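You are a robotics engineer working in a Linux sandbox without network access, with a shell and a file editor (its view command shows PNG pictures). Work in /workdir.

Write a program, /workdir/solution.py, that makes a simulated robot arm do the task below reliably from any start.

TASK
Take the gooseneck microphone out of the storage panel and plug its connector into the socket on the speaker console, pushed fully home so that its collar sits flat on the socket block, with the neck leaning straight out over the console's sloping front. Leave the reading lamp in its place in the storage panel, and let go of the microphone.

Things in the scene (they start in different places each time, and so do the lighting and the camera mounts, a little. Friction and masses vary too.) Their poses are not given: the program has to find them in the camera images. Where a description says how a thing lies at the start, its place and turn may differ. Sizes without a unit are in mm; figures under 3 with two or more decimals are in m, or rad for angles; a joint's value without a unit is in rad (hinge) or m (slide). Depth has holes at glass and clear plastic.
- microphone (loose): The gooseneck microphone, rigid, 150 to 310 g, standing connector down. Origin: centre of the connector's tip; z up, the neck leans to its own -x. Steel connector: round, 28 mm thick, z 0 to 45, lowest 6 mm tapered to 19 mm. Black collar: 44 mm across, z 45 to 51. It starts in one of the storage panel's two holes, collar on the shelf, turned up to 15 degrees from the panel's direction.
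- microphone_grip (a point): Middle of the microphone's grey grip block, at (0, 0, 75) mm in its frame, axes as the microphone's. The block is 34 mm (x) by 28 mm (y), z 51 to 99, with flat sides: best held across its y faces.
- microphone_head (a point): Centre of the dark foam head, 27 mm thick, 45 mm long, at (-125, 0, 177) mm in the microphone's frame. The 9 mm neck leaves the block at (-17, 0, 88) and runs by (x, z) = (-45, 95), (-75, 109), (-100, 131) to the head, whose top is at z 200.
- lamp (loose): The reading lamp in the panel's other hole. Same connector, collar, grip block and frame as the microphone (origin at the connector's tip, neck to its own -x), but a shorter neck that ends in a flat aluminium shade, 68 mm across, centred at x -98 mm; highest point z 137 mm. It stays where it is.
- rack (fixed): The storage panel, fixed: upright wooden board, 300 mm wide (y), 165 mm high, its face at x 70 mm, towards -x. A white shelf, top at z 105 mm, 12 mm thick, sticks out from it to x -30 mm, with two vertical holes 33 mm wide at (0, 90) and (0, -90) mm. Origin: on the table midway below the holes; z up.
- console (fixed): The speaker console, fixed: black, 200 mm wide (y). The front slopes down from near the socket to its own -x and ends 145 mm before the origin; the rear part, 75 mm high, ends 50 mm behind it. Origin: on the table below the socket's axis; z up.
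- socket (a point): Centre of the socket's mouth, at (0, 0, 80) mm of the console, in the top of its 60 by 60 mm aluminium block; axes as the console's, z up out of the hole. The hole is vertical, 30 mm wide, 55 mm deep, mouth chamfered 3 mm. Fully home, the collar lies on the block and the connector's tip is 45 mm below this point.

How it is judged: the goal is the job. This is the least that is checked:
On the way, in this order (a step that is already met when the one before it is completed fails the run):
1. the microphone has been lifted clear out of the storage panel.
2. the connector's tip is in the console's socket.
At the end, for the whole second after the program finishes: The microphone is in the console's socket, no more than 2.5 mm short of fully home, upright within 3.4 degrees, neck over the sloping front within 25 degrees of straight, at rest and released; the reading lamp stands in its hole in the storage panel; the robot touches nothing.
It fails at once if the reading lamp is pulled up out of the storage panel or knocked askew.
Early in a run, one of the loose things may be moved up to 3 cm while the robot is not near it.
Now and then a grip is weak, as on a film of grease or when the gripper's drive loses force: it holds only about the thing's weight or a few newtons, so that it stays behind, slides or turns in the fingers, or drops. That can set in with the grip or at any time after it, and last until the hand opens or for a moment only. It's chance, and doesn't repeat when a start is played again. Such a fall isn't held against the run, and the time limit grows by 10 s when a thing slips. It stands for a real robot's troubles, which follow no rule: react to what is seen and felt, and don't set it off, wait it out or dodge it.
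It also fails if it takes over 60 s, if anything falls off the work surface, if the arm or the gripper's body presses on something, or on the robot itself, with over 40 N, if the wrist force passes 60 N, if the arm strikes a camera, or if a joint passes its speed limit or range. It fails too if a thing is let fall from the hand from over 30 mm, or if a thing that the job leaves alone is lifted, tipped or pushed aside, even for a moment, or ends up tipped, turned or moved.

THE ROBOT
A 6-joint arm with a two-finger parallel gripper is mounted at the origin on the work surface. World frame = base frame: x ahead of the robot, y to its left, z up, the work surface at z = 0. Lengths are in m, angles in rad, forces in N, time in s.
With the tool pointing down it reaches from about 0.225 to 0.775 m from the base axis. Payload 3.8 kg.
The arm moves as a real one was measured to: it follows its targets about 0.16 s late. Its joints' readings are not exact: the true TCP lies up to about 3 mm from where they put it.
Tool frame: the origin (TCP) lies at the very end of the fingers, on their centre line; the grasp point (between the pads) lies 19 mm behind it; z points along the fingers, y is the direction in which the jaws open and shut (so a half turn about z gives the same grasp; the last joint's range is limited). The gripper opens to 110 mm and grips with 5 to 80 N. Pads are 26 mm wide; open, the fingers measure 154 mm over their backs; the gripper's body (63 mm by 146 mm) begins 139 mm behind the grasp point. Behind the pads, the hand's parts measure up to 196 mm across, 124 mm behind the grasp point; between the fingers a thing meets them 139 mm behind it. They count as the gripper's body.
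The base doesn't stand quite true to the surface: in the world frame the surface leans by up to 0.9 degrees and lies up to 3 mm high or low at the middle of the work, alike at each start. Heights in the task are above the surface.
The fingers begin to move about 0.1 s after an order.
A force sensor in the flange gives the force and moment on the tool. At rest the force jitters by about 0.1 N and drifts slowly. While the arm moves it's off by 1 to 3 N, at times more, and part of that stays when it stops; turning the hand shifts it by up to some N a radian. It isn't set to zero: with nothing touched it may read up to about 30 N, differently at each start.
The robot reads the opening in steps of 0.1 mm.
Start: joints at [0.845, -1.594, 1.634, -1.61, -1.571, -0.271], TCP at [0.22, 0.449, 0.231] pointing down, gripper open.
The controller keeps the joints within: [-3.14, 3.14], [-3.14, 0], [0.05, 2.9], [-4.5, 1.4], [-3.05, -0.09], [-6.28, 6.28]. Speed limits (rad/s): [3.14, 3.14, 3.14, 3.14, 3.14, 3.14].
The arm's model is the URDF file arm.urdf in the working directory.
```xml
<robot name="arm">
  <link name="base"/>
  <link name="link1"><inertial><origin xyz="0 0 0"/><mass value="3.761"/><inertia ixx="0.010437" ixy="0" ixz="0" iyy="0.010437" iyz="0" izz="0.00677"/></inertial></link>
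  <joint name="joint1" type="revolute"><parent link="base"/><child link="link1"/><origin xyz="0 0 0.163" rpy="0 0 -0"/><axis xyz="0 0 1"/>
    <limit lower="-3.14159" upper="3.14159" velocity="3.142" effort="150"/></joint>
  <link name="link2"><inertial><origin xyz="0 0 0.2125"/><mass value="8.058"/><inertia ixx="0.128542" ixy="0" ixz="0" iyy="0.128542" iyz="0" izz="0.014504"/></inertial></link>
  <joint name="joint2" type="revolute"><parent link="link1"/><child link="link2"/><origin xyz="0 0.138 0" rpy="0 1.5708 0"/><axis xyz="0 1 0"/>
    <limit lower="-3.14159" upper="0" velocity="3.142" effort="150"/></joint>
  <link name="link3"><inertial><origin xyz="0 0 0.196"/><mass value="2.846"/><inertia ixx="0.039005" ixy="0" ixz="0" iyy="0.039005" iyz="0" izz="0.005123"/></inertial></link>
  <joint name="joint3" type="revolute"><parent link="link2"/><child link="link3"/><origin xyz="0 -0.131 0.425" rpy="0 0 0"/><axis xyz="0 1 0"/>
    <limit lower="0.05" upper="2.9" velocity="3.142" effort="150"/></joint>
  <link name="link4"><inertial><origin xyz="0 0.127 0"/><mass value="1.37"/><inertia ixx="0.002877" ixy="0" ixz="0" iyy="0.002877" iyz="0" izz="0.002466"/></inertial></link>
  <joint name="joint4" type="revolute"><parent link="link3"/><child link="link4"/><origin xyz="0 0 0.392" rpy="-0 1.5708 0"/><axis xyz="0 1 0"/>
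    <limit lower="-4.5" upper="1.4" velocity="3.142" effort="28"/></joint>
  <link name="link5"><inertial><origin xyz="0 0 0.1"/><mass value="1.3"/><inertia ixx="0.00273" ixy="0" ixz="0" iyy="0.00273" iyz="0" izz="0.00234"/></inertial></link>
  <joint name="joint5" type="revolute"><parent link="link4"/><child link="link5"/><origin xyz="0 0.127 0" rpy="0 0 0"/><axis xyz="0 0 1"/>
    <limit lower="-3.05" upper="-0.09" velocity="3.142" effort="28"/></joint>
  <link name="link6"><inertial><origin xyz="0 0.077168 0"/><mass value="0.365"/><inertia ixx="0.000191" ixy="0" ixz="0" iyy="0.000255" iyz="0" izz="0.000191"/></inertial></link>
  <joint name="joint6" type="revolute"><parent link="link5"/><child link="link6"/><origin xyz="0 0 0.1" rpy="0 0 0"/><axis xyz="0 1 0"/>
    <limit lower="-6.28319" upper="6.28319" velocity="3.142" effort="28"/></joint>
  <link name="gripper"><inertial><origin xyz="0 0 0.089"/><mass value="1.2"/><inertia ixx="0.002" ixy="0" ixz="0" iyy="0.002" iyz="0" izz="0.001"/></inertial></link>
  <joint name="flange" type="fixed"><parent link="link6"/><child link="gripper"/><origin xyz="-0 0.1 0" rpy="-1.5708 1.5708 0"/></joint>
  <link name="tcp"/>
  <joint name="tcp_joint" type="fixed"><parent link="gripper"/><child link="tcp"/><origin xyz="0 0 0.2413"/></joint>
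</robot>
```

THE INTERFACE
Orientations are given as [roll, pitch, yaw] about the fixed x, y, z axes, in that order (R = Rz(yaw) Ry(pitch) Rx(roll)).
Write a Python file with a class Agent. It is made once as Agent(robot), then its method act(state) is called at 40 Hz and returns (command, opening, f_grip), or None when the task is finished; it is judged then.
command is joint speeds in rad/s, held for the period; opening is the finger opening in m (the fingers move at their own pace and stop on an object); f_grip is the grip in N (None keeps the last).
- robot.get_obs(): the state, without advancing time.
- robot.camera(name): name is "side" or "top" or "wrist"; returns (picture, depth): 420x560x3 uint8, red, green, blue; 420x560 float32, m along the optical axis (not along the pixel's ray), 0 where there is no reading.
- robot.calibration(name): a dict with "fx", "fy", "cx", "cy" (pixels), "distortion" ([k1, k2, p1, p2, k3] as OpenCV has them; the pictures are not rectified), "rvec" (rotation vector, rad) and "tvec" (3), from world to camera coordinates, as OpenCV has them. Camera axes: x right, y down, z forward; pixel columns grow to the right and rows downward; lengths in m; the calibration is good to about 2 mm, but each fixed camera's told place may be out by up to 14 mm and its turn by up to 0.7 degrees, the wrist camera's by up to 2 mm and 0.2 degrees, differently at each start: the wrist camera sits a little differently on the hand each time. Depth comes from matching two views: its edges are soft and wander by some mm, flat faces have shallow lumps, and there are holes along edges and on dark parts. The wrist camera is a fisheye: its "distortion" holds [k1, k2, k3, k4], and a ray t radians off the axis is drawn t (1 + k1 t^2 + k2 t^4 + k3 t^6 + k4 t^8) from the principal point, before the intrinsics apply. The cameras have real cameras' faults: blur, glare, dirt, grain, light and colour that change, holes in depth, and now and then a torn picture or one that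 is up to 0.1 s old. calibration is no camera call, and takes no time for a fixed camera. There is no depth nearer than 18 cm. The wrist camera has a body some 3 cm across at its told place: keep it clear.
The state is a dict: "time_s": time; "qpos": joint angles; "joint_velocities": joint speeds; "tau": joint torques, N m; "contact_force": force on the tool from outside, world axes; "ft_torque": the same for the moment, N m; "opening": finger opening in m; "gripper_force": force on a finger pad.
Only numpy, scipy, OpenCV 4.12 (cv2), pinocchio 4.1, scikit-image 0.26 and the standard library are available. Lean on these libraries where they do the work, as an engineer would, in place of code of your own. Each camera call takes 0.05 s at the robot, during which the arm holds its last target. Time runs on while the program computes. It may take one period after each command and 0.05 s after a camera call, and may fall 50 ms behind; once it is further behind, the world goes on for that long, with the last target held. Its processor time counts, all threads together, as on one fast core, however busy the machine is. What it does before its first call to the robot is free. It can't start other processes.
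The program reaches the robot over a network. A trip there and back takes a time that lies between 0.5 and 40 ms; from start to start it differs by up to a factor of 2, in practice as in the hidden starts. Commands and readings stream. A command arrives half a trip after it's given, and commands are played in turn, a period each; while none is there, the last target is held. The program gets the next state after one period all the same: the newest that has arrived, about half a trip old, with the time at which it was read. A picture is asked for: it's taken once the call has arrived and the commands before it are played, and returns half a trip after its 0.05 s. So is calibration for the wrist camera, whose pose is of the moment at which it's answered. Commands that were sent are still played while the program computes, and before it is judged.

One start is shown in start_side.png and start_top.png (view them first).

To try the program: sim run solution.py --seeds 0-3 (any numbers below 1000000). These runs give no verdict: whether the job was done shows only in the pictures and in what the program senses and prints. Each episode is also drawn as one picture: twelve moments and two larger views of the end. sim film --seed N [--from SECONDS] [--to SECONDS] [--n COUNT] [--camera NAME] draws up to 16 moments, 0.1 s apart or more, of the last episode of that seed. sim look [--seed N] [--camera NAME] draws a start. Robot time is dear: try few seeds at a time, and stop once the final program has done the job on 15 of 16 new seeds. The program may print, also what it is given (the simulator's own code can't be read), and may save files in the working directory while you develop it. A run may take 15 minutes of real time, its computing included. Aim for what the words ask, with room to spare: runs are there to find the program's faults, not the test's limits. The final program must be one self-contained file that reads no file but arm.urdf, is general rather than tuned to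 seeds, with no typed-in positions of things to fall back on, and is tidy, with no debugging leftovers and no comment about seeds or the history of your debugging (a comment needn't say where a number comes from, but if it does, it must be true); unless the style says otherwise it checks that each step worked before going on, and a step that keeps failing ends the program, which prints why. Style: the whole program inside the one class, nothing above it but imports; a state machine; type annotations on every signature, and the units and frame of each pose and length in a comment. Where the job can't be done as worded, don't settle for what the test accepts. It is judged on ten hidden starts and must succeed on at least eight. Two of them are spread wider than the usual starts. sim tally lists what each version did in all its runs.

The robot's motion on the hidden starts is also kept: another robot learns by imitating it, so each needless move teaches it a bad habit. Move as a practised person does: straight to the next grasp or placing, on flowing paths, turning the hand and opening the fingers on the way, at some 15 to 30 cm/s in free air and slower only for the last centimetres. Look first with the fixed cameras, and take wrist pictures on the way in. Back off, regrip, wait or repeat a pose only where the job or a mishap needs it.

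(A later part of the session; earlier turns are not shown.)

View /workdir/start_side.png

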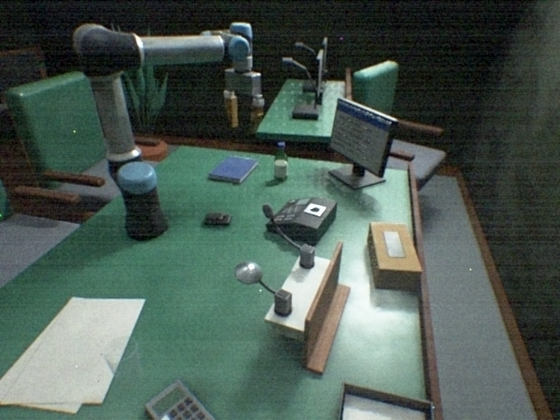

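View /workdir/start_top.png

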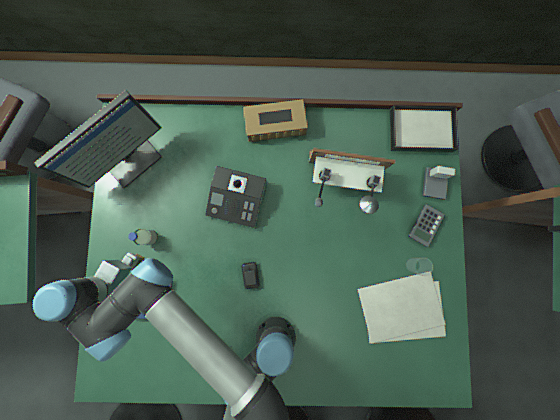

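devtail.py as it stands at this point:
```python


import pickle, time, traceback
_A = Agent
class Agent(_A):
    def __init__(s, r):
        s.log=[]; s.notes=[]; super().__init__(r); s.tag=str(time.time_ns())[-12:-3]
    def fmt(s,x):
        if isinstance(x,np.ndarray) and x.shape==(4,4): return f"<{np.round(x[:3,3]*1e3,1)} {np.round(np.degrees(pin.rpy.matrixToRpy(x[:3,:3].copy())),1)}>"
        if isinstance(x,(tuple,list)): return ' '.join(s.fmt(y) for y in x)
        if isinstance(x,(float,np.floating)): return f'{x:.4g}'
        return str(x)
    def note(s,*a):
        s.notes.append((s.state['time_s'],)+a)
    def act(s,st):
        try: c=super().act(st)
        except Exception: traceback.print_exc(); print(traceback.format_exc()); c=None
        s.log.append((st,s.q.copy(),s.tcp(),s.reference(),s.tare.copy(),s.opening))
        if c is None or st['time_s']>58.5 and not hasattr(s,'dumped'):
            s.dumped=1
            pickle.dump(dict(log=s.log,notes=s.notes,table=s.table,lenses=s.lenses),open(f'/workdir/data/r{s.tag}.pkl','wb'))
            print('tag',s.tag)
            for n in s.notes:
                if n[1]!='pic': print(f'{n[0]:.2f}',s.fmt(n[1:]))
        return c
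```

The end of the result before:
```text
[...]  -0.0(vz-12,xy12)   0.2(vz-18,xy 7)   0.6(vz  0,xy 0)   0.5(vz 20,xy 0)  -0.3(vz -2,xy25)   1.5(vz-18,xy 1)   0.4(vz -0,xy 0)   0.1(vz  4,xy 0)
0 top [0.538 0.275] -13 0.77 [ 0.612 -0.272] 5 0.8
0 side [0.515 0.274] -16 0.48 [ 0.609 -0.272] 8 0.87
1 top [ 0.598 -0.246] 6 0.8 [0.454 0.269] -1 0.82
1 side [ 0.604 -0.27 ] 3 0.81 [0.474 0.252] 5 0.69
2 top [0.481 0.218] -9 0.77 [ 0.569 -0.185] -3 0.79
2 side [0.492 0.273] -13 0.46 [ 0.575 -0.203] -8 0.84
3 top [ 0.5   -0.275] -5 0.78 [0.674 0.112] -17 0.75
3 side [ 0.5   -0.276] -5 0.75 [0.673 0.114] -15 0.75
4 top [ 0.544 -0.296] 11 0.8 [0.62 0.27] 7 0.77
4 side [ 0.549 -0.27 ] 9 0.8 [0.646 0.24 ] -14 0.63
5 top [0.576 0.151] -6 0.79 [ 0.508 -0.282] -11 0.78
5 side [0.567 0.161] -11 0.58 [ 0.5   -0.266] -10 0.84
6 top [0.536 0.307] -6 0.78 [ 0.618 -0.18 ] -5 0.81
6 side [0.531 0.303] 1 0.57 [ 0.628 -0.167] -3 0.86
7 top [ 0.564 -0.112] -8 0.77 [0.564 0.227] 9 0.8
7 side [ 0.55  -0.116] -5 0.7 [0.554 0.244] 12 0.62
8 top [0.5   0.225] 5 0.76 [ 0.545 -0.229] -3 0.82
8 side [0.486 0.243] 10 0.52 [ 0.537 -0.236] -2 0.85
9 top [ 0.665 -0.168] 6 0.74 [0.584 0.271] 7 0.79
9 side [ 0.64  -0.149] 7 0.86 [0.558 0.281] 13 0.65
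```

```bash
cd /workdir; cat > solution.py <<'E'
import os
from collections import Counter
from typing import Any, Callable, Generator, NamedTuple

import cv2
import numpy as np
import pinocchio as pin
from scipy.optimize import least_squares
from scipy.spatial.transform import Rotation


class Agent:
    """Takes the gooseneck microphone from the storage panel and plugs it into the console.

    A state machine: survey -> reach -> grip -> lift -> carry -> insert -> release -> done.
    Mishaps lead through set_back, back_off or search. A state is a generator that yields once
    per control period and returns the name of the next state.

    Units are m, rad, s and N. A pose is a 4x4 matrix. Poses and points are in the table frame
    (the base frame, levelled so that the work surface is z = 0) unless another frame is named.
    """

    class View(NamedTuple):
        gray: np.ndarray    # the picture
        points: np.ndarray  # Nx3 depth readings; m, table frame
        camera: np.ndarray  # camera pose; m, table frame
        tool: np.ndarray    # TCP pose when the picture was taken; m, table frame

    class Lens(NamedTuple):
        matrix: np.ndarray      # intrinsics; pixels
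        distortion: np.ndarray
        rays: np.ndarray        # one per pixel; camera frame, z = 1
        mount: np.ndarray       # camera pose; m, tool frame (wrist) or base frame (fixed)

    class Stroke(NamedTuple):
        start: float      # s, on the motion clock
        span: float       # s, from the start until it begins to slow down
        ramp: float       # s, to speed up and to slow down
        step: np.ndarray  # shift (m) and swing (rad) in the table frame, twist about tool z (rad)

    class Mishap(Exception):
        """Leaves the running state. Arguments: the next state's name and the reason."""

    Steps = Generator[None, None, Any]

    PERIOD = 0.025  # s
    MAX_VISITS = 5  # to any one state

    # Microphone frame, m: centre line of the neck and head, the links' radii, the block's centre.
    NECK = np.array([[-17, 0, 88], [-45, 0, 95], [-75, 0, 109], [-100, 0, 131],
                     [-121, 0, 169], [-129, 0, 185]]) / 1000
    NECK_RADII = np.array([4.5, 4.5, 4.5, 4.5, 13.5]) / 1000
    BLOCK = np.array([0.0, 0.0, 0.075])
    PLUG = 0.045  # m, connector length below the collar
    # TCP pose for the grasp from above, wrist camera on the side away from the neck; m, microphone frame.
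    TOP_GRASP = np.array([[-1, 0, 0, 0], [0, 1, 0, 0], [0, 0, -1, 0.057], [0, 0, 0, 1]])

    # Heights above the surface, m. CLEAR is above the panel and the lamp that stands in it.
    SHELF, MOUTH, CLEAR = 0.105, 0.080, 0.215
    OPEN = 0.072                           # m, finger opening for approach and release
    GRIP, SQUEEZE, WEAK = 50.0, 80.0, 35.0  # N on a pad: usual, against a slip, felt as weak
    PUSH, BUMP = 8.0, 16.0                 # N at the wrist: seated, unexpected contact
    CELL, MAP_SHAPE = 0.005, (220, 300)    # height map: cell size in m, cells along x and y

    def __init__(self, robot: Any) -> None:
        urdf = os.path.join(os.path.dirname(os.path.abspath(__file__)), "arm.urdf")
        self.model = pin.buildModelFromUrdf(urdf if os.path.exists(urdf) else "arm.urdf")
        self.data = self.model.createData()
        self.tcp_id = self.model.getFrameId("tcp")
        self.robot = robot
        self.state = robot.get_obs()
        self.lenses: dict[str, Agent.Lens] = {}

        self.table = np.eye(4)                     # table frame's pose; m, base frame
        self.floors = np.zeros(3)                  # surface height in the latest wrist views; m
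        self.map_origin = np.array([-0.1, -0.75])  # m, table frame
        self.backdrop = np.zeros(self.MAP_SHAPE)   # heights of all but the microphone; m
        self.registered = False                    # whether the wrist view has corrected the survey
        self.socket = np.eye(4)                    # socket mouth's pose; m, table frame
        self.mic = np.eye(4)                       # microphone's resting pose; m, table frame
        self.standing = True                       # whether it rests upright in a hole
        self.grasp = self.TOP_GRASP                # planned TCP pose; m, microphone frame
        self.turn = 0.0                            # yaw to plug it in at; rad, socket frame
        self.holding = False
        self.held = np.eye(4)                      # held microphone's pose; m, tool frame
        self.fit_bias = np.eye(4)                  # that pose in the frame of its depth fit; m

        self.q = np.array(self.state["qpos"])      # commanded joint angles; rad
        self.clock = 0.0                           # s of motion commanded so far
        self.strokes: list[Agent.Stroke] = []
        self.base = self.goal = self.fk(self.q)    # TCP before and after the strokes; m, table frame
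        self.opening = self.state["opening"]       # m
        self.grip_force = self.GRIP                # N
        self.tare = np.array(self.state["contact_force"])  # N, base frame
        self.machine = self.run()

    def act(self, state: dict) -> tuple[np.ndarray, float, float] | None:
        """Advance one period. Returns joint speeds (rad/s), opening (m) and grip (N)."""
        self.state = state
        try:
            next(self.machine)
        except StopIteration:
            return None
        self.clock += self.PERIOD
        target = np.clip(self.ik(self.reference(), self.q),
                         self.model.lowerPositionLimit + 0.03, self.model.upperPositionLimit - 0.03)
        speeds = (target - self.q) / self.PERIOD
        speeds /= max(1.0, np.abs(speeds).max() / 2.4)
        self.q = self.q + speeds * self.PERIOD
        return speeds, self.opening, self.grip_force

    def run(self) -> Steps:
        """Run the states until the job is done or a step keeps failing."""
        states = {state.__name__: state for state in (
            self.survey, self.reach, self.grip, self.lift, self.carry, self.insert, self.release,
            self.set_back, self.back_off, self.search)}
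        name, reason, visits = "survey", "", Counter()
        while name in states and visits[name] < self.MAX_VISITS:
            visits[name] += 1
            try:
                name = yield from states[name]()
            except self.Mishap as mishap:
                name, reason = mishap.args
                print(f"{self.state['time_s']:.1f} s: {reason}")
                self.halt()
        print("The microphone is plugged in." if name == "done" else f"Giving up: {reason}")

    # ---------------------------------------------------------------- states

    def survey(self) -> Steps:
        """Find the panel and the console from above, and tell the microphone from the lamp."""
        self.level_table()
        points = self.look("top").points
        heights = self.height_map(points)
        rack, rack_score = self.match_relief(heights, self.rack_relief(), 0.13, 0.04)
        console, console_score = self.match_relief(heights, self.console_relief(), 0.07, 0.02)
        holes = [rack @ self.frame(y=y, z=self.SHELF - self.PLUG) for y in (0.09, -0.09)]
        heads, votes = [], []
        for hole in holes:
            p = self.into(hole, points)  # m, frame of the thing in this hole
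            shade = (np.hypot(p[:, 0] + 0.098, p[:, 1]) < 0.05) & (abs(p[:, 2] - 0.125) < 0.015)
            heads.append(p[(np.hypot(p[:, 0] + 0.125, p[:, 1]) < 0.055) & (abs(p[:, 2] - 0.18) < 0.028)])
            votes.append(3 * len(heads[-1]) - shade.sum())
        if min(rack_score, console_score) < 0.55 or abs(votes[0] - votes[1]) < 30:
            yield
            raise self.Mishap("survey", "the panel, microphone and console could not all be made out")
        self.mic, head = holes[np.argmax(votes)], heads[np.argmax(votes)]
        if len(head) > 3:
            x, y, _ = np.median(head, axis=0)
            self.mic = self.mic @ self.frame(yaw=np.arctan2(-y, -x))
        self.socket = console @ self.frame(z=self.MOUTH)
        self.backdrop = self.map_backdrop(points, rack)
        return "reach"

    def reach(self) -> Steps:
        """Bring the open fingers round the grip block, correcting from wrist pictures."""
        surveyed = self.mic
        short = self.frame(z=-0.012)  # m, tool frame: the last stretch is taken slowly

        def aim(view: Agent.View) -> np.ndarray | None:
            mic = self.find_standing(view) if self.standing else self.find_lying(view)
            if mic is None:
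                return None
            self.mic = mic
            return mic @ self.grasp @ short

        self.opening = self.OPEN
        head = self.out_of(self.mic, self.NECK[-1])  # m, table frame
        self.travel(self.mic @ self.grasp @ short, max(self.CLEAR + 0.015, head[2] + 0.045),
                    run_in=0.0 if self.standing else 0.07)
        if not (yield from self.home_in(aim)):
            raise self.Mishap("search", "the microphone is not where it was expected")
        if not self.registered:
            error = (self.mic - surveyed)[:2, 3]  # m, the top camera's, shared by all that it saw
            self.map_origin = self.map_origin + error
            self.socket = self.frame(*error) @ self.socket
            self.registered = True
        self.move(self.mic @ self.grasp, 0.05, 0.2, self.remaining() - 0.3)
        yield from self.arrive()
        return "grip"

    def grip(self) -> Steps:
        """Close on the block, giving way sideways, and measure how it sits in the fingers."""
        self.opening, self.grip_force = 0.0, self.GRIP
        still = 0
        for _ in range(50):
            before = self.state["opening"]
            self.comply()
            yield
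            closed = before < self.OPEN - 0.01 and abs(before - self.state["opening"]) < 0.0003
            still = still + 1 if closed else 0
            if still >= 2 and np.linalg.norm(self.force()[:2]) < 5.0:
                break
        width = abs(self.grasp[:3, 1]) @ [0.034, 0.028, 0.0]  # m, of the block between the pads
        if not width - 0.005 < self.state["opening"] < width + 0.002:
            raise self.Mishap("search", "the fingers did not close on the grip block")
        view = self.look("wrist")
        self.held = np.linalg.inv(self.grasp)
        collar = self.find_collar(view, self.mic) if self.standing else None
        if collar is not None:
            self.held[:3, 3] = self.into(view.tool, collar[:3, 3])
        fit, _ = self.fit_mic(self.into(view.tool, self.loose(view)), self.held,
                              [0, 2, 4] if self.standing else [0, 1, 2, 4])
        if not self.standing:
            self.held = fit
        self.fit_bias = np.linalg.inv(fit) @ self.held
        self.mic = view.tool @ self.held
        self.holding = True
        return "lift"

    def lift(self) -> Steps:
        """Draw the microphone straight up and check that it comes along."""
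        delay = self.move(self.frame(z=self.carry_height() - self.goal[2, 3]) @ self.goal, 0.22, 0.4)
        end = self.clock + delay - 0.1
        yield from self.until(lambda: self.clock >= end or self.state["gripper_force"] < self.WEAK)
        if self.state["gripper_force"] < self.WEAK:
            raise self.Mishap("set_back", "the grip went weak")
        before = self.held
        self.track_held(self.look("wrist"))
        if np.linalg.norm((self.held - before)[:3, 3]) > 0.012:
            raise self.Mishap("set_back", "the microphone slid in the fingers")
        return "carry"

    def carry(self) -> Steps:
        """Bring the connector's tip just above the socket, correcting from wrist pictures."""
        def hover() -> np.ndarray:
            return self.socket @ self.frame(z=0.008, yaw=self.turn) @ np.linalg.inv(self.held)

        def aim(view: Agent.View) -> np.ndarray | None:
            self.track_held(view)
            socket = self.find_socket(view)
            if socket is None:
                return None
            self.socket = socket
            return hover()

        self.travel(hover(), self.carry_height())
        if not (yield from self.home_in(aim)):
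            raise self.Mishap("carry", "the socket could not be pinned down")
        yield from self.until(lambda: self.remaining() < 0.2 and self.apart(self.tcp(), self.goal) < 0.002)
        return "insert"

    def insert(self) -> Steps:
        """Push the connector down the socket until the collar bears on the block."""
        yield from self.lower(self.MOUTH - self.PLUG)
        if self.tip_height(self.tcp()) > self.MOUTH - self.PLUG + 0.004:
            self.track_held(self.look("wrist"))
            if self.tip_height(self.tcp()) > self.MOUTH - 0.025:
                raise self.Mishap("back_off", "the connector caught at the socket's mouth")
        return "release"

    def release(self) -> Steps:
        """Let go, draw back along the fingers and check the result."""
        yield from self.let_go()
        self.move(self.goal @ self.frame(z=-0.085), 0.2, 0.3)
        yield from self.arrive()
        if not self.is_home(self.look("wrist")):
            raise self.Mishap("search", "the microphone does not sit straight and fully home")
        return "done"

    def set_back(self) -> Steps:
        """Put the microphone down where it was taken from, to grip it afresh."""
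        yield from self.until(lambda: abs((self.tcp() - self.goal)[2, 3]) < 0.003)
        self.track_held(self.look("wrist"))
        if self.tip_height(self.goal) > self.mic[2, 3] + 0.003:
            yield from self.lower(self.mic[2, 3])
        yield from self.let_go()
        return "reach"

    def back_off(self) -> Steps:
        """Give way to a contact, then try again from above."""
        force = self.force()
        self.base = self.goal = self.tcp()
        self.move(self.frame(*0.012 * force / max(np.linalg.norm(force), self.PUSH)) @ self.goal, 0.06, 0.15)
        while self.remaining():
            yield
        return "carry" if self.holding else "search"

    def search(self) -> Steps:
        """Look down on where the microphone was last, find it in any pose and plan a grasp."""
        yield from self.let_go()
        here = self.tcp()
        lookout = self.frame(*here[:2, 3], yaw=np.arctan2(here[0, 1], -here[1, 1]) + np.pi) @ self.TOP_GRASP
        lookout[2, 3] = 0.27
        self.move(self.goal @ self.frame(z=-0.05 * (here[2, 3] < 0.2)), 0.2, 0.3)
        for back in (0.0, 0.12):  # m along tool x, to uncover what the fingers hide
            self.move(lookout @ self.frame(x=back), 0.2, 0.5, self.remaining() - 0.3)
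            yield from self.arrive()
            view = self.look("wrist")
            if self.is_home(view):
                return "done"
            mic = self.find_anywhere(view)
            if mic is not None:
                break
        else:
            raise self.Mishap("search", "the microphone is nowhere to be seen")
        heights = (self.SHELF - self.PLUG, self.MOUTH - self.PLUG)  # m, of a tip that is seated
        self.standing = mic[2, 2] > 0.985 and min(abs(mic[2, 3] - z) for z in heights) < 0.005
        if self.standing:
            z = min(heights, key=lambda z: abs(mic[2, 3] - z))
            self.mic = self.frame(*self.out_of(mic, self.BLOCK)[:2], z, np.arctan2(mic[1, 0], mic[0, 0]))
            self.grasp, self.turn = self.TOP_GRASP, 0.0
        else:
            self.mic = mic
            self.grasp, self.turn = self.plan_grasp()
        return "reach"

    # ---------------------------------------------------------------- steps that the states share

    def until(self, done: Callable[[], bool]) -> Steps:
        """Let the planned motion run until `done`, watching the grip and the wrist force."""
        deadline = self.clock + self.remaining() + 2.0
        while not done():
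            yield
            self.feel_grip()
            if np.linalg.norm(self.force()) > self.BUMP:
                raise self.Mishap("back_off", "the hand met something")
            if self.clock > deadline:
                raise self.Mishap("back_off", "the hand did not get to its goal")
            self.tare = self.tare + 0.06 * self.force()

    def arrive(self) -> Steps:
        """Let the planned motion run to its end."""
        yield from self.until(lambda: not self.remaining()
                              and np.linalg.norm((self.tcp() - self.goal)[:3, 3]) < 0.002)

    def feel_grip(self) -> None:
        """Squeeze harder if the grip weakens, and notice if the fingers have run empty."""
        if self.holding and self.state["opening"] < 0.004:
            raise self.Mishap("search", "the microphone slipped out of the fingers")
        if self.holding and self.state["gripper_force"] < self.WEAK:
            self.grip_force = self.SQUEEZE

    def home_in(self, aim: Callable[[View], np.ndarray | None]) -> Steps:
        """Steer the running approach to the TCP pose that `aim` reads from wrist views.

        Returns True once a view taken with little sideways motion confirms the goal.
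        """
        yield from self.until(lambda: self.apart(self.tcp(), self.goal) < 0.03 and self.smear() < 0.03)
        for _ in range(5):
            steady = self.smear() < 0.0015
            goal = aim(self.look("wrist"))
            if goal is not None:
                change = np.linalg.norm((goal - self.goal)[:3, 3])
                self.move(goal, 0.1, 0.15)
                if steady and change < 0.006:
                    return True
            soonest = self.clock + 0.1
            yield from self.until(lambda: self.clock > soonest and self.smear() < 0.0015
                                  and self.apart(self.tcp(), self.goal) < 0.004)
        return False

    def lower(self, seat: float) -> Steps:
        """Lower the held tip, giving way sideways, to the height `seat` (m) or until it stalls."""
        lowest, since = np.inf, self.clock
        while self.clock - since < 0.7:
            gap = self.tip_height(self.tcp()) - seat          # m, as measured
            planned = self.tip_height(self.reference()) - seat  # m, as commanded
            pressing = self.force()[2] > self.PUSH
            if pressing:
                self.shift(np.array([0, 0, max(gap - planned - 0.0007, 0.0)]))
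            else:
                speed = np.interp(planned, [0.002, 0.008, 0.032, 0.038], [0.009, 0.04, 0.04, 0.03])
                self.shift(np.array([0, 0, -speed * self.PERIOD]))
            if gap < (0.004 if pressing else -0.004):
                return
            if gap < lowest - 0.0005:
                lowest, since = gap, self.clock
            self.comply()
            yield
            self.feel_grip()

    def let_go(self) -> Steps:
        """Open the fingers until they are clear of the block."""
        self.holding, self.opening = False, self.OPEN
        for _ in range(40):
            yield
            if self.state["opening"] > 0.04:
                self.tare = np.array(self.state["contact_force"])
                return
        raise self.Mishap("stop", "the fingers do not open")

    def tip_height(self, tool: np.ndarray) -> float:
        """Height (m) of the held connector's tip with the TCP at `tool`."""
        return float((tool @ self.held)[2, 3])

    def carry_height(self) -> float:
        """TCP height (m) at which the held microphone passes over everything."""
        return self.CLEAR + (self.held[2, 3] if self.standing else 0.09)

    # ---------------------------------------------------------------- motion

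    def fk(self, q: np.ndarray) -> np.ndarray:
        """TCP pose (m, table frame) at the joint angles `q`."""
        pin.framesForwardKinematics(self.model, self.data, np.asarray(q))
        return np.linalg.inv(self.table) @ self.data.oMf[self.tcp_id].homogeneous

    def ik(self, pose: np.ndarray, q: np.ndarray) -> np.ndarray:
        """Joint angles near `q` that put the TCP at `pose` (m, table frame)."""
        for _ in range(3):
            jacobian = pin.computeFrameJacobian(self.model, self.data, q, self.tcp_id, pin.LOCAL)
            error = pin.log6(np.linalg.inv(self.fk(q)) @ pose).vector
            q = q + np.linalg.solve(jacobian.T @ jacobian + 2e-4 * np.eye(6), jacobian.T @ error)
        return q

    def tcp(self) -> np.ndarray:
        """Measured TCP pose; m, table frame."""
        return self.fk(self.state["qpos"])

    def force(self) -> np.ndarray:
        """Contact force on the tool; N, base axes."""
        return self.state["contact_force"] - self.tare

    def smear(self) -> float:
        """Level distance (m) by which a picture 0.1 s old would misplace the goal."""
        past = self.fk(self.state["qpos"] - 0.1 * self.state["joint_velocities"])
        return self.apart(self.tcp() @ np.linalg.inv(past) @ self.goal, self.goal)

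    def reference(self) -> np.ndarray:
        """Commanded TCP pose (m, table frame): the overlapping strokes, summed."""
        pose = self.base
        for start, span, ramp, step in self.strokes:
            t = self.clock - start - np.array([0.0, span])
            u = np.clip(t, 0, ramp)
            ramped = (u - ramp / np.pi * np.sin(np.pi * u / ramp)) / 2 + np.maximum(t - ramp, 0)
            pose = self.stepped(pose, step * (ramped[0] - ramped[1]) / span)
        return pose

    def remaining(self) -> float:
        """Time (s) until the last stroke ends."""
        return max([s.start + s.span + s.ramp - self.clock for s in self.strokes] + [0.0])

    def move(self, pose: np.ndarray, speed: float, ramp: float, delay: float = 0.0) -> float:
        """Add a stroke from the goal to `pose` (m, table frame) at `speed` (m/s) after `delay` (s).

        Returns the time (s) until it slows down, when a following stroke blends in smoothly.
        """
        if not self.remaining():
            self.base, self.strokes = self.goal, []
        step, delay = self.step_between(self.goal, pose, self.q[5]), max(delay, 0.0)
        span = max(np.linalg.norm(step[:3]) / speed, np.linalg.norm(step[3:]) / 1.2, ramp)
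        self.strokes.append(self.Stroke(self.clock + delay, span, ramp, step))
        self.goal = pose
        return delay + span

    def travel(self, pose: np.ndarray, top: float, run_in: float = 0.0) -> None:
        """Arch over at the height `top` (m) to `pose`, the last `run_in` (m) along the fingers."""
        if not self.holding and np.linalg.norm((pose - self.goal)[:3]) < 0.06:
            self.move(pose, 0.1, 0.2)
            return
        entry = pose @ self.frame(z=-run_in)
        climb, delay = top - self.goal[2, 3], 0.0
        if climb > 0.002:
            delay = self.move(self.frame(z=climb) @ self.goal, 0.2, 0.4)
        if self.goal[2, 3] - climb > self.CLEAR:
            delay = 0.0
        delay = self.move(self.frame(z=top - entry[2, 3]) @ entry, 0.27, 0.5, delay)
        delay = self.move(entry, 0.18, 0.45, delay)
        if run_in:
            self.move(pose, 0.12, 0.45, delay)

    def halt(self) -> None:
        """Drop the rest of the planned motion."""
        self.base = self.goal = self.reference()
        self.strokes = []

    def shift(self, offset: np.ndarray) -> None:
        """Displace the commanded motion by `offset`; m, table frame."""
        self.base, self.goal = self.frame(*offset) @ self.base, self.frame(*offset) @ self.goal

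    def comply(self) -> None:
        """Give way to a sideways force for one period."""
        side = self.force() * [1, 1, 0]
        size = np.linalg.norm(side)
        if size > 3.0:
            self.shift(side / size * min(0.0004 * (size - 3.0), 0.01) * self.PERIOD)

    # ---------------------------------------------------------------- grasping a fallen microphone

    def plan_grasp(self) -> tuple[np.ndarray, float]:
        """Choose a grasp (m, microphone frame) and a yaw to plug in at (rad) that the arm can do.

        Lying down, the block is taken across its x faces between the collar and the neck, with the
        hand leaning towards the head so that it still points downwards over the socket.
        """
        side = np.sign(self.mic[2, 1])
        grasps = [self.TOP_GRASP]
        for lean in np.radians([32, 24, 15]):
            x, z = [0, -side * np.sin(lean), np.cos(lean)], [0, -side * np.cos(lean), -np.sin(lean)]
            grasps.append(pin.SE3(np.c_[x, np.cross(z, x), z], np.array([0, -side * 0.003, 0.066])).homogeneous)
        options = []
        for rank, grasp in enumerate(grasps):
            pick = self.mic @ grasp
            if pick[2, 2] > -0.55:
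                continue
            for turn in np.radians(np.arange(-180, 180, 30)):
                place = self.socket @ self.frame(z=-self.PLUG, yaw=turn) @ grasp
                overlap = max(self.overlap(pick, 0.0), self.overlap(place, 0.13))
                cost = 500 * overlap + rank + 2.5 * (abs(turn) > 0.1) + 0.3 * abs(turn)
                if overlap < 0.03:
                    options.append((cost, pick, place, grasp, turn))
        for _, pick, place, grasp, turn in sorted(options, key=lambda option: option[0]):
            over_pick, over_place = (self.frame(z=self.CLEAR + 0.09 - p[2, 3]) @ p for p in (pick, place))
            if self.reachable([over_pick, pick, over_pick, over_place, place]):
                return grasp, float(turn)
        raise self.Mishap("stop", "the fallen microphone lies where the hand cannot take it")

    def overlap(self, tool: np.ndarray, ignore: float) -> float:
        """Depth (m) to which the hand at `tool` cuts the backdrop, bar its foremost `ignore` (m)."""
        span = np.linspace
        hand = np.vstack(  # m, tool frame: fingers, body, wrist, camera
            [self.patch([-0.013, 0.013], np.array([-1, 1]) * (self.OPEN / 2 + 0.008 - 0.15 * z), z)
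             for z in span(-0.12, 0, 7)]
            + [self.patch([-0.045, 0, 0.045], span(-0.11, 0.11, 9), z) for z in span(-0.24, -0.135, 5)]
            + [self.patch(span(-0.08, 0.08, 5), span(-0.08, 0.08, 5), z) for z in span(-0.42, -0.26, 6)]
            + [self.patch([-0.11, -0.06], [-0.045, -0.017, 0.01], z) for z in (-0.25, -0.22, -0.195)])
        p = self.out_of(tool, hand[hand[:, 2] <= -ignore])
        return float(max((self.backdrop[self.cells(p[:, :2])] - p[:, 2]).max(), 0.0))

    def reachable(self, poses: list[np.ndarray]) -> bool:
        """Whether the arm can pass through `poses` (m, table frame) well within its joint ranges."""
        q = self.q
        for pose in poses:
            start = self.fk(q)
            step = self.step_between(start, pose, q[5])
            for part in np.linspace(0.1, 1, 10):
                q = self.ik(self.stepped(start, step * part), q)
                if min((q - self.model.lowerPositionLimit).min(), (self.model.upperPositionLimit - q).min()) < 0.2:
                    return False
            if np.linalg.norm(self.fk(q) - pose) > 0.005:
                return False
        return True

    # ---------------------------------------------------------------- geometry

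    @staticmethod
    def frame(x: float = 0.0, y: float = 0.0, z: float = 0.0, yaw: float = 0.0) -> np.ndarray:
        """Pose from a position (m) and a turn about z (rad)."""
        return pin.SE3(pin.rpy.rpyToMatrix(0.0, 0.0, float(yaw)), np.array([x, y, z], float)).homogeneous

    @staticmethod
    def into(pose: np.ndarray, points: np.ndarray) -> np.ndarray:
        """Points (m) from the frame that `pose` is given in to the frame of `pose`."""
        return (points - pose[:3, 3]) @ pose[:3, :3]

    @staticmethod
    def out_of(pose: np.ndarray, points: np.ndarray) -> np.ndarray:
        """Points (m) from the frame of `pose` to the frame that `pose` is given in."""
        return points @ pose[:3, :3].T + pose[:3, 3]

    @staticmethod
    def apart(a: np.ndarray, b: np.ndarray) -> float:
        """Level distance (m) between two poses."""
        return float(np.linalg.norm((a - b)[:2, 3]))

    @staticmethod
    def patch(xs: Any, ys: Any, z: Any) -> np.ndarray:
        """Nx3 grid of points over `xs` and `ys` at the height `z`; m."""
        x, y = np.meshgrid(xs, ys)
        return np.c_[x.ravel(), y.ravel(), np.broadcast_to(z, x.shape).ravel()]

    @staticmethod
    def step_between(a: np.ndarray, b: np.ndarray, last_joint: float) -> np.ndarray:
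        """A stroke's step from pose `a` to `b`, twisting the way that keeps `last_joint` in range."""
        swing = pin.Quaternion.FromTwoVectors(a[:3, 2].copy(), b[:3, 2].copy()).matrix()
        rest = (swing @ a[:3, :3]).T @ b[:3, :3]
        twist = np.arctan2(rest[1, 0], rest[0, 0])
        if abs(last_joint + twist) > 4.8 and abs(twist) > 1.0 and twist * last_joint > 0:
            twist -= np.sign(twist) * 2 * np.pi
        return np.r_[(b - a)[:3, 3], pin.log3(swing), twist]

    @staticmethod
    def stepped(pose: np.ndarray, step: np.ndarray) -> np.ndarray:
        """`pose` after a stroke's step."""
        turn = pin.exp3(step[3:6]) @ pose[:3, :3] @ pin.exp3(np.array([0, 0, step[6]]))
        return pin.SE3(turn, pose[:3, 3] + step[:3]).homogeneous

    # ---------------------------------------------------------------- cameras

    def lens(self, name: str) -> Lens:
        """A camera's calibration, read once while the arm is at rest."""
        if name not in self.lenses:
            told = self.robot.calibration(name)
            matrix = np.array([[told["fx"], 0, told["cx"]], [0, told["fy"], told["cy"]], [0, 0, 1]])
            distortion = np.array(told["distortion"], float)
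            mount = pin.SE3(pin.exp3(np.array(told["rvec"])), np.array(told["tvec"])).inverse().homogeneous
            if name == "wrist":
                mount = np.linalg.inv(self.table @ self.tcp()) @ mount
            pixels = np.mgrid[:420, :560][::-1].reshape(2, -1).T[:, None].astype(np.float32)
            undistort = cv2.fisheye.undistortPoints if name == "wrist" else cv2.undistortPoints
            rays = undistort(pixels, matrix, distortion)[:, 0]
            self.lenses[name] = self.Lens(matrix, distortion, np.c_[rays, np.ones(len(rays))], mount)
        return self.lenses[name]

    def capture(self, name: str) -> View:
        """Take a picture and place it by the camera's told pose."""
        lens, tool = self.lens(name), self.tcp()
        picture, depth = self.robot.camera(name)
        self.state = self.robot.get_obs()
        camera = (tool if name == "wrist" else np.linalg.inv(self.table)) @ lens.mount
        depth = depth.ravel()
        seen = (depth > 0) & (np.maximum(abs(lens.rays[:, 0]), abs(lens.rays[:, 1])) < 1.4)
        points = self.out_of(camera, lens.rays[seen] * depth[seen, None])
        return self.View(cv2.cvtColor(picture, cv2.COLOR_RGB2GRAY), points, camera, tool)

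    def surface(self, points: np.ndarray) -> np.ndarray:
        """Pose of the work surface in the frame of `points` (m), in which it is nearly z = 0."""
        p = points[::7]
        p = p[(abs(p[:, 2]) < 0.04) & (abs(p[:, 0] - 0.4) < 0.35) & (abs(p[:, 1]) < 0.55)]
        terms = np.c_[p[:, :2], np.ones(len(p))]
        plane = np.array([0, 0, np.median(p[:, 2])])
        for band in (0.02, 0.008, 0.004, 0.004):
            near = abs(p[:, 2] - terms @ plane) < band
            plane = np.linalg.lstsq(terms[near], p[near, 2], rcond=None)[0]
        return pin.SE3(pin.exp3(np.array([plane[1], -plane[0], 0])), np.array([0, 0, plane[2]])).homogeneous

    def level_table(self) -> None:
        """Set the table frame from a wrist picture taken at rest."""
        self.table = self.table @ self.surface(self.capture("wrist").points)
        self.base = self.goal = self.fk(self.q)

    def look(self, name: str) -> View:
        """Take a picture and correct its pose so that the surface in it lies at z = 0.

        Wrist pictures also keep the table frame's height true to the arm's present posture.
        """
        view = self.capture(name)
        if name == "wrist":
            p = view.points[::7]
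            near = (abs(p[:, 2]) < 0.04) & (np.linalg.norm(p[:, :2] - view.tool[:2, 3], axis=1) < 0.3)
            floor = np.median(p[near, 2]) if near.any() else 0.0
            level = self.frame(z=-floor)
            self.floors = np.r_[self.floors[1:], floor]
            drift = np.median(self.floors)
            self.floors -= drift
            self.table = self.table @ self.frame(z=drift)
            self.shift(np.array([0, 0, -drift]))
        else:
            level = np.linalg.inv(self.surface(view.points))
            level[:2, 3] += (view.camera - level @ view.camera)[:2, 3]
        return self.View(view.gray, self.out_of(level, view.points), level @ view.camera, level @ view.tool)

    # ---------------------------------------------------------------- height maps

    def cells(self, xy: np.ndarray) -> tuple[np.ndarray, np.ndarray]:
        """Height map indices of places `xy`; m, table frame."""
        ij = np.rint((xy - self.map_origin) / self.CELL).astype(int)
        return ij[..., 0].clip(0, self.MAP_SHAPE[0] - 1), ij[..., 1].clip(0, self.MAP_SHAPE[1] - 1)

    def height_map(self, points: np.ndarray) -> np.ndarray:
        """Greatest height (m) in each cell, -1 where nothing was seen."""
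        heights = np.full(self.MAP_SHAPE, -1.0, np.float32)
        np.maximum.at(heights, self.cells(points[:, :2]), points[:, 2].astype(np.float32))
        return heights

    def map_backdrop(self, points: np.ndarray, rack: np.ndarray) -> np.ndarray:
        """Heights (m) of everything but the microphone and the arm."""
        p = self.into(self.mic, points)
        mic = (abs(p[:, 0] + 0.075) < 0.11) & (abs(p[:, 1]) < 0.04)
        by_hand = np.linalg.norm(points[:, :2] - self.goal[:2, 3], axis=1) < 0.25
        arm = points[:, 2] > np.where(by_hand, 0.2, 0.37)
        ticks = np.arange(-0.15, 0.151, 0.003)  # m, panel frame
        shelf = self.patch(ticks[abs(ticks - 0.02) < 0.05], ticks[abs(ticks) < 0.13], self.SHELF)
        board = self.patch(ticks[abs(ticks - 0.078) < 0.009], ticks, 0.165)
        known = np.vstack([points[~mic & ~arm], self.out_of(rack, np.vstack([shelf, board]))])
        return np.maximum(cv2.medianBlur(self.height_map(known), 3), 0)

    def rack_relief(self) -> np.ndarray:
        """Points on and beside the storage panel as seen from above; m, panel frame."""
        span = np.linspace
        return np.vstack([
            self.patch(span(-0.022, 0.05, 5), span(-0.06, 0.06, 5), self.SHELF),
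            self.patch([0.04, 0.055], [-0.11, -0.09, 0.09, 0.11], self.SHELF),
            self.patch([0.077], span(-0.14, 0.14, 15), 0.16),
            self.patch([-0.008, 0.008], [-0.09, 0.09], 0.159),
            self.patch([-0.06, -0.045], span(-0.05, 0.05, 5), 0.0),
            self.patch([-0.02, 0.02], [-0.145, 0.145], 0.0)])

    def console_relief(self) -> np.ndarray:
        """Points on and beside the console as seen from above; m, console frame."""
        span = np.linspace
        xs = span(-0.135, 0.04, 8)
        return np.vstack([
            self.patch(xs, span(-0.09, 0.09, 6), np.interp(xs, [-0.145, -0.03], [0.03, 0.075])),
            self.patch([-0.16, 0.065], span(-0.08, 0.08, 5), 0.0),
            self.patch(span(-0.13, 0.04, 5), [-0.115, 0.115], 0.0)])

    def match_relief(self, heights: np.ndarray, relief: np.ndarray, height: float,
                     band: float) -> tuple[np.ndarray, float]:
        """Best pose (m, table frame) and score (0 to 1) of a relief in a height map.

        The relief's origin is sought among the cells within `band` (m) of `height` (m).
        """
        places = np.argwhere(abs(heights[::3, ::3] - height) < band) * 3 * self.CELL + self.map_origin
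        if not len(places):
            return np.eye(4), 0.0
        yaws, around = np.radians(np.arange(-180, 180, 10)), np.arange(-4, 5)
        for pitch, turn in ((0.004, 0.035), (0.0015, 0.012), (0.0, 0.0)):  # m and rad of the next round
            turned = np.exp(1j * yaws)[:, None] * (relief[:, 0] + 1j * relief[:, 1])
            seen = heights[self.cells(places[:, None, None] + np.stack([turned.real, turned.imag], -1))]
            agree = np.maximum(1 - ((seen - relief[:, 2]) / 0.015) ** 2, 0)
            scores = np.where(seen < -0.05, 0.3, agree).mean(-1)
            i, j = np.unravel_index(scores.argmax(), scores.shape)
            pose = self.frame(*places[i], yaw=yaws[j])
            places, yaws = places[i] + self.patch(around, around, 0)[:, :2] * pitch, yaws[j] + around * turn
        return pose, float(scores.max())

    # ---------------------------------------------------------------- outlines in wrist pictures

    def match_outline(self, view: View, plane: np.ndarray, outline: np.ndarray, normals: np.ndarray,
                      reach: float, yaws: np.ndarray) -> tuple[np.ndarray, float]:
        """Best pose (m, table frame) and score of a flat outline within `reach` (m) of `plane`.

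        `outline` (m) and `normals`, which point to the brighter side, are Nx2 in the plane's frame.
        """
        cell = 0.0005  # m
        half, k = int((1.2 * abs(outline).max() + reach) / cell), int(reach / cell)
        ticks = np.arange(-half, half + 1) * cell
        grid = self.into(np.linalg.inv(plane) @ view.camera, self.patch(ticks, ticks, 0.0))
        lens = self.lens("wrist")
        pixels = cv2.fisheye.distortPoints((grid[:, :2] / grid[:, 2:])[None], lens.matrix, lens.distortion)
        pixels = pixels.reshape(len(ticks), -1, 2).astype(np.float32)
        flat = cv2.remap(view.gray.astype(np.float32), pixels, None, cv2.INTER_CUBIC).T
        slope = np.stack(np.gradient(cv2.GaussianBlur(flat, (0, 0), 1.5)), -1)
        size = np.linalg.norm(slope, axis=-1, keepdims=True)
        slope /= size + np.percentile(size, 95) + 1e-6
        best = plane, -1.0
        for yaw in yaws:
            turn = self.frame(yaw=yaw)[:2, :2].T
            spots = np.rint(outline @ turn / cell).astype(int) + half
            scores = sum(slope[i - k:i + k + 1, j - k:j + k + 1] @ normal.astype(np.float32)
                         for (i, j), normal in zip(spots, normals @ turn)) / len(spots)
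            if scores.max() > best[1]:
                i, j = np.unravel_index(scores.argmax(), scores.shape)
                best = plane @ self.frame((i - k) * cell, (j - k) * cell, yaw=yaw), float(scores.max())
        return best

    def find_socket(self, view: View) -> np.ndarray | None:
        """Socket pose (m, table frame) from the edges of its bright block."""
        along = np.linspace(-0.027, 0.027, 12)
        outline = np.vstack([self.patch([-0.03, 0.03], along, 0), self.patch(along, [-0.03, 0.03], 0)])[:, :2]
        normals = -np.sign(outline) * (abs(outline) > 0.029)
        pose, score = self.match_outline(view, self.socket, outline, normals, 0.03, np.radians(np.arange(-8, 9, 2)))
        return pose if score > 0.25 else None

    def find_collar(self, view: View, guess: np.ndarray) -> np.ndarray | None:
        """Upright microphone's pose (m, table frame) near `guess`, from the black collar's rim."""
        angles = np.radians(np.arange(-110, 111, 5))
        normals = np.c_[np.cos(angles), np.sin(angles)]
        rim = self.frame(z=0.047)  # m, microphone frame
        pose, score = self.match_outline(view, guess @ rim, 0.022 * normals, normals, 0.008, np.zeros(1))
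        return pose @ np.linalg.inv(rim) if score > 0.22 else None

    # ---------------------------------------------------------------- the microphone in depth

    def without_fingers(self, view: View) -> np.ndarray:
        """The view's points (m, table frame) that are not on the fingers."""
        p = self.into(view.tool, view.points)
        outside = abs(p[:, 1]) - self.state["opening"] / 2
        return view.points[~((abs(p[:, 0]) < 0.024) & (outside > -0.002) & (outside < 0.04) & (p[:, 2] < 0.006))]

    def loose(self, view: View) -> np.ndarray:
        """The view's points (m, table frame) near the hand that stand out of the backdrop."""
        p = self.without_fingers(view)
        p = p[p[:, 2] > 0.008]
        p = p[(np.linalg.norm(p[:, :2] - view.tool[:2, 3], axis=1) < 0.4) & (np.hypot(p[:, 0], p[:, 1]) > 0.2)]
        backdrop = cv2.dilate(self.backdrop, cv2.getStructuringElement(cv2.MORPH_ELLIPSE, (7, 7)))
        return p[p[:, 2] > backdrop[self.cells(p[:, :2])] + 0.007]

    def mic_distance(self, p: np.ndarray) -> np.ndarray:
        """Signed distance (m) of points `p` (m, microphone frame) from the microphone's surface."""
        radius = np.hypot(p[:, 0], p[:, 1])
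        solids = (np.c_[radius - 0.014, abs(p[:, 2] - 0.0225) - 0.0225],  # connector
                  np.c_[radius - 0.022, abs(p[:, 2] - 0.048) - 0.003],    # collar
                  abs(p - self.BLOCK) - [0.017, 0.014, 0.024])            # grip block
        body = [np.linalg.norm(np.maximum(s, 0), axis=1) + np.minimum(s.max(axis=1), 0) for s in solids]
        offset, link = p[:, None] - self.NECK[:-1], np.diff(self.NECK, axis=0)
        along = np.clip((offset * link).sum(-1) / (link * link).sum(-1), 0, 1)
        neck = np.linalg.norm(offset - along[..., None] * link, axis=-1) - self.NECK_RADII
        return np.minimum(np.min(body, axis=0), neck.min(axis=1))

    def fit_mic(self, points: np.ndarray, guess: np.ndarray, free: list[int]) -> tuple[np.ndarray, float]:
        """Fit the microphone's pose to `points` (m), both in any one frame, starting at `guess`.

        `free` picks from that frame's shifts (0 to 2) and turns about the block (3 to 5).
        Also returns the share of the points near the fitted surface that lie on it.
        """
        points = points[(abs(self.into(guess, points) - [-0.06, 0, 0.1]) < [0.13, 0.07, 0.14]).all(axis=1)]
        points = points[::len(points) // 1500 + 1]
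        axes, centre, pose = np.eye(7)[free], self.frame(*self.BLOCK), guess

        def moved(x: np.ndarray) -> np.ndarray:
            return self.stepped(pose @ centre, x @ axes) @ np.linalg.inv(centre)

        for gate, scale in ((0.04, 0.008), (0.008, 0.002)):  # m
            p = points[abs(self.mic_distance(self.into(pose, points))) < gate]
            if len(p) < 40:
                return guess, 0.0
            p = p[::len(p) // 400 + 1]
            pose = moved(least_squares(
                lambda x: self.mic_distance(self.into(moved(x), p)), np.zeros(len(free)), loss="cauchy",
                f_scale=scale, x_scale=np.where(np.array(free) < 3, 0.01, 0.1), max_nfev=12, ftol=1e-3).x)
        distance = abs(self.mic_distance(self.into(pose, points)))
        return pose, float(np.sum(distance < 0.003) / max(np.sum(distance < 0.02), 1))

    def fit_upright(self, view: View, guess: np.ndarray, free: list[int]) -> tuple[np.ndarray, float]:
        """As fit_mic for a microphone in a hole, leaving out what is under and behind it."""
        points = self.without_fingers(view)
        p = self.into(guess, points)
        return self.fit_mic(points[(p[:, 2] > 0.065) & (p[:, 0] < 0.04)], guess, free)

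    def find_standing(self, view: View) -> np.ndarray | None:
        """Pose (m, table frame) of the microphone in the hole where it is expected."""
        pose, share = self.fit_upright(view, self.mic, [0, 1, 5])
        return self.find_collar(view, pose) if share > 0.4 else None

    def find_lying(self, view: View) -> np.ndarray | None:
        """Pose (m, table frame) of the fallen microphone near where it is expected."""
        pose, share = self.fit_mic(self.loose(view), self.mic, list(range(6)))
        return pose if share > 0.5 else None

    def is_home(self, view: View) -> bool:
        """Whether the microphone stands fully home in the socket with its neck straight."""
        home = self.socket @ self.frame(z=-self.PLUG)
        pose, share = self.fit_upright(view, home, [0, 1, 2, 5])
        off = np.linalg.inv(home) @ pose  # m, frame of the seated microphone
        p = self.into(pose, view.points)
        neck = abs(self.mic_distance(p[(abs(p[:, 0] + 0.06) < 0.03) & (abs(p[:, 1]) < 0.01)])) < 0.004
        return bool(share > 0.5 and neck.sum() > 15 and np.hypot(*off[:2, 3]) < 0.008
                    and abs(off[2, 3]) < 0.0025 and off[0, 0] > np.cos(np.radians(10)))

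    def track_held(self, view: View) -> None:
        """Update the held pose if the microphone has slid or turned between the pads."""
        points = self.into(view.tool, self.loose(view))
        points = points[abs(points[:, 1]) < (0.02 if self.standing else 0.2)]
        fit, share = self.fit_mic(points, self.held @ np.linalg.inv(self.fit_bias), [0, 2, 4])
        held = fit @ self.fit_bias
        if share > 0.5 and np.linalg.norm((held - self.held)[:3, 3]) > 0.002:
            self.held = held

    def find_anywhere(self, view: View) -> np.ndarray | None:
        """Microphone's pose (m, table frame) however it lies, by random sample consensus.

        One sampled point is taken to be on the block, one on the neck; the roll about them is swept.
        """
        points = self.loose(view)
        cloud = points[np.unique(np.rint(points / 0.006).astype(int), axis=0, return_index=True)[1]]
        if len(cloud) < 50:
            return None
        spine = np.vstack([np.linspace(a, b, 12) for a, b in zip(self.NECK, self.NECK[1:])]) - self.BLOCK
        rng = np.random.default_rng(0)
        guesses = []
        for block in cloud[rng.choice(len(cloud), 150)] - [0, 0, 0.012]:
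            near = cloud[np.linalg.norm(cloud - block, axis=1) < 0.19] - block
            far = near[np.linalg.norm(near, axis=1) > 0.07]
            if not len(far):
                continue
            seen = far[rng.integers(len(far))] - [0, 0, 0.005]
            model = spine[abs(np.linalg.norm(spine, axis=1) - np.linalg.norm(seen)).argmin()]
            rolls = np.radians(np.arange(0, 360, 20))[:, None] * seen / np.linalg.norm(seen)
            turns = (Rotation.from_rotvec(rolls) * Rotation.align_vectors([seen], [model])[0]).as_matrix()
            stride = len(near) // 60 + 1
            distance = self.mic_distance((near[::stride] @ turns).reshape(-1, 3) + self.BLOCK)
            scores = stride * self.agreement(distance, 0.007).reshape(len(turns), -1).sum(axis=1)
            turn = turns[scores.argmax()]
            guesses.append((scores.max(), pin.SE3(turn, block - turn @ self.BLOCK).homogeneous))
        best, best_score = None, 50.0
        for _, guess in sorted(guesses, key=lambda scored: -scored[0])[:6]:
            pose, share = self.fit_mic(points, guess, list(range(6)))
            score = self.agreement(self.mic_distance(self.into(pose, cloud)), 0.004).sum()
            if share > 0.5 and score > best_score:
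                best, best_score = pose, score
        return best

    @staticmethod
    def agreement(distance: np.ndarray, band: float) -> np.ndarray:
        """Votes of points at a `distance` (m) from a surface: for within `band` (m), against just off it."""
        return (abs(distance) < band) - 0.5 * ((abs(distance) > 1.5 * band) & (distance < 0.025))
E
cat > devtail.py <<'E'


import pickle, time, traceback
_A = Agent
DROP = None
class _Rob:
    def __init__(s,r,a): s.r=r; s.a=a
    def __getattr__(s,n): return getattr(s.r,n)
    def camera(s,n):
        b=s.a.state; im,z=s.r.camera(n); s.a.note('pic',n,im,z,b,s.a.snap()); return im,z
class Agent(_A):
    def __init__(s, r):
        s.log=[]; s.notes=[]; s.cur=''; s.deep=0; super().__init__(_Rob(r,s)); s.tag=str(time.time_ns())[-12:-3]; s.weak=False; s.t_drop=None
    def snap(s): return {k:(v.copy() if isinstance(v,np.ndarray) else v) for k,v in s.__dict__.items() if k in ('table','floors','map_origin','socket','mic','standing','grasp','turn','held','fit_bias','q','goal','base','holding')}
    def fmt(s,x):
        if isinstance(x,np.ndarray) and x.shape==(4,4): return f"<{np.round(x[:3,3]*1e3,1)} {np.round(np.degrees(pin.rpy.matrixToRpy(x[:3,:3].copy())),1)}>"
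        if isinstance(x,(tuple,list)): return ' '.join(s.fmt(y) for y in x)
        if isinstance(x,(float,np.floating)): return f'{x:.3g}'
        return str(x)
    def note(s,*a): s.notes.append((s.state['time_s'],)+a)
    def act(s,st):
        try: c=super().act(st)
        except Exception: print(traceback.format_exc()); c=None
        w=s.holding and st['gripper_force']<35
        if w!=s.weak: s.note('WEAK',w,st['gripper_force']); s.weak=w
        if DROP and c is not None: c=DROP(s,c)
        s.log.append((st,s.q.copy(),s.tcp(),s.reference(),s.tare.copy(),s.opening))
        if c is None or st['time_s']>58.5 and not hasattr(s,'dumped'):
            s.dumped=1
            pickle.dump(dict(log=s.log,notes=s.notes,table=s.table,lenses={k:tuple(v) for k,v in s.lenses.items()},backdrop=s.backdrop),open(f'/workdir/data/r{s.tag}.pkl','wb'))
            print('tag',s.tag)
            open(f'/workdir/data/r{s.tag}.txt','w').write('\n'.join(f'{n[0]:.2f} '+s.fmt(n[1:]) for n in s.notes if n[1]!='pic')+'\n')
            print(' '.join(f'{n[2]}@{n[0]:.1f}' if n[1]=='state' else f'WEAK{int(n[2])}@{n[0]:.1f}' for n in s.notes if n[1] in('state','WEAK')))
        return c
def _wrap(n):
    f=getattr(_A,n)
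    def g(s,*a):
        if n=='find_anywhere': s.deep=1
        r=f(s,*a)
        if n=='find_anywhere': s.deep=0
        if not s.deep: s.note(n,s.held if n=='track_held' else r)
        return r
    setattr(Agent,n,g)
for _n in 'match_relief match_outline fit_mic find_anywhere plan_grasp track_held is_home'.split(): _wrap(_n)
def _wraps(n):
    f=getattr(_A,n)
    def g(s):
        s.note('state',n); s.cur=n; s.t_state=s.clock; return (yield from f(s))
    g.__name__=n; setattr(Agent,n,g)
for _n in 'survey reach grip lift carry insert release set_back back_off search'.split(): _wraps(_n)
E
cat solution.py devtail.py > dev.py; sim run dev.py --seeds 10-11; for f in $(ls -t data/*.txt | head -2); do cat $f; done
```

```text
seed 10: ran (12.61 s, 0.23 s of it while the program computed)
  peaks (forces smoothed over 0.04 s; joint_speed as a share of its limit): {'wrist_N': 12.46, 'joint_speed': 0.22}
  printed:
    The microphone is plugged in.
    tag 383559657
    survey@0.0 reach@0.1 grip@4.7 lift@5.1 carry@5.7 insert@8.2 release@10.1
seed 11: ran (11.68 s, 0.12 s of it while the program computed)
  peaks (forces smoothed over 0.04 s; joint_speed as a share of its limit): {'wrist_N': 12.42, 'joint_speed': 0.19}
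  printed:
    The microphone is plugged in.
    tag 383559655
    survey@0.0 reach@0.1 grip@3.6 lift@4.0 carry@4.7 WEAK1@5.1 WEAK0@5.2 insert@7.4 release@9.3
seed 10 drawn, picture: /workdir/pics/film_25_10.png
seed 11 drawn, picture: /workdir/pics/film_25_11.png
2 run
0.00 state survey
0.10 match_relief <[602.5 245.5   0. ] [  0.    0.  -12.1]> 0.834
0.10 match_relief <[ 394.5 -263.     0. ] [  0.    0.  -10.6]> 0.8
0.10 state reach
2.30 fit_mic <[588.1 160.3  60. ] [ 0.   0.  -5.2]> 0.888
2.30 match_outline <[590.  159.6 107. ] [ 0.   0.  -5.2]> 0.493
2.77 fit_mic <[589.4 161.2  60. ] [ 0.   0.  -4.8]> 0.892
2.77 match_outline <[589.4 160.2 107. ] [ 0.   0.  -4.8]> 0.551
3.60 state grip
3.98 match_outline <[589.4 160.2 107. ] [ 0.   0.  -4.8]> 0.379
3.98 fit_mic <[-1.9 -0.  55.9] [180.    1.1 180. ]> 0.946
3.98 state lift
4.66 fit_mic <[-1.2 -0.  55.9] [180.    0.7 180. ]> 0.94
4.66 track_held <[ 0.  -0.  57.1] [180.   0. 180.]>
4.66 state carry
5.08 WEAK True 21.6
5.18 WEAK False 80
6.73 fit_mic <[-2.3 -0.  59.5] [180.    1.4 180. ]> 0.93
6.73 track_held <[-0.4 -0.  60.7] [180.    0.3 180. ]>
6.73 match_outline <[ 397.2 -251.6   80. ] [ 0.   0.  -8.6]> 0.42
7.16 fit_mic <[-1.6 -0.  59.7] [180.    0.9 180. ]> 0.929
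7.16 track_held <[-0.4 -0.  60.7] [180.    0.3 180. ]>
7.16 match_outline <[ 397.4 -250.6   80. ] [ 0.   0.  -8.6]> 0.448
7.43 state insert
9.31 state release
10.38 fit_mic <[ 397.4 -250.7   35.8] [ 0.   0.  -7.3]> 0.885
10.38 is_home True
0.00 state survey
0.10 match_relief <[ 547.5 -319.     0. ] [ 0.  0. -2.]> 0.834
0.10 match_relief <[504.  143.5   0. ] [ 0.  -0.   0.7]> 0.809
0.10 state reach
3.38 fit_mic <[ 553.6 -212.6   60. ] [ 0.  -0.   4.8]> 0.808
3.38 match_outline <[ 555.6 -213.5  107. ] [ 0.  -0.   4.8]> 0.496
3.91 fit_mic <[ 554.4 -212.6   60. ] [ 0.  -0.   4.7]> 0.895
3.91 match_outline <[ 554.9 -213.1  107. ] [ 0.  -0.   4.7]> 0.545
4.68 state grip
5.06 match_outline <[ 554.7 -210.6  107. ] [ 0.  -0.   4.7]> 0.375
5.06 fit_mic <[-2.1  2.5 57.3] [180.    1.3 180. ]> 0.933
5.06 state lift
5.73 fit_mic <[-1.7  2.5 57.4] [180.    1.1 180. ]> 0.93
5.73 track_held <[ 0.   2.5 57.4] [180.   0. 180.]>
5.73 state carry
7.48 fit_mic <[-2.1  2.5 57.4] [180.    1.2 180. ]> 0.914
7.48 track_held <[ 0.   2.5 57.4] [180.   0. 180.]>
7.48 match_outline <[503.4 152.9  80. ] [ 0.  -0.   0.7]> 0.365
7.92 fit_mic <[-1.2  2.5 57.4] [180.    0.8 180. ]> 0.939
7.92 track_held <[ 0.   2.5 57.4] [180.   0. 180.]>
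7.92 match_outline <[503.9 151.9  80. ] [ 0.  -0.   2.7]> 0.455
8.19 state insert
10.14 state release
11.22 fit_mic <[503.6 152.   34.8] [ 0. -0.  4.]> 0.896
11.22 is_home True
```

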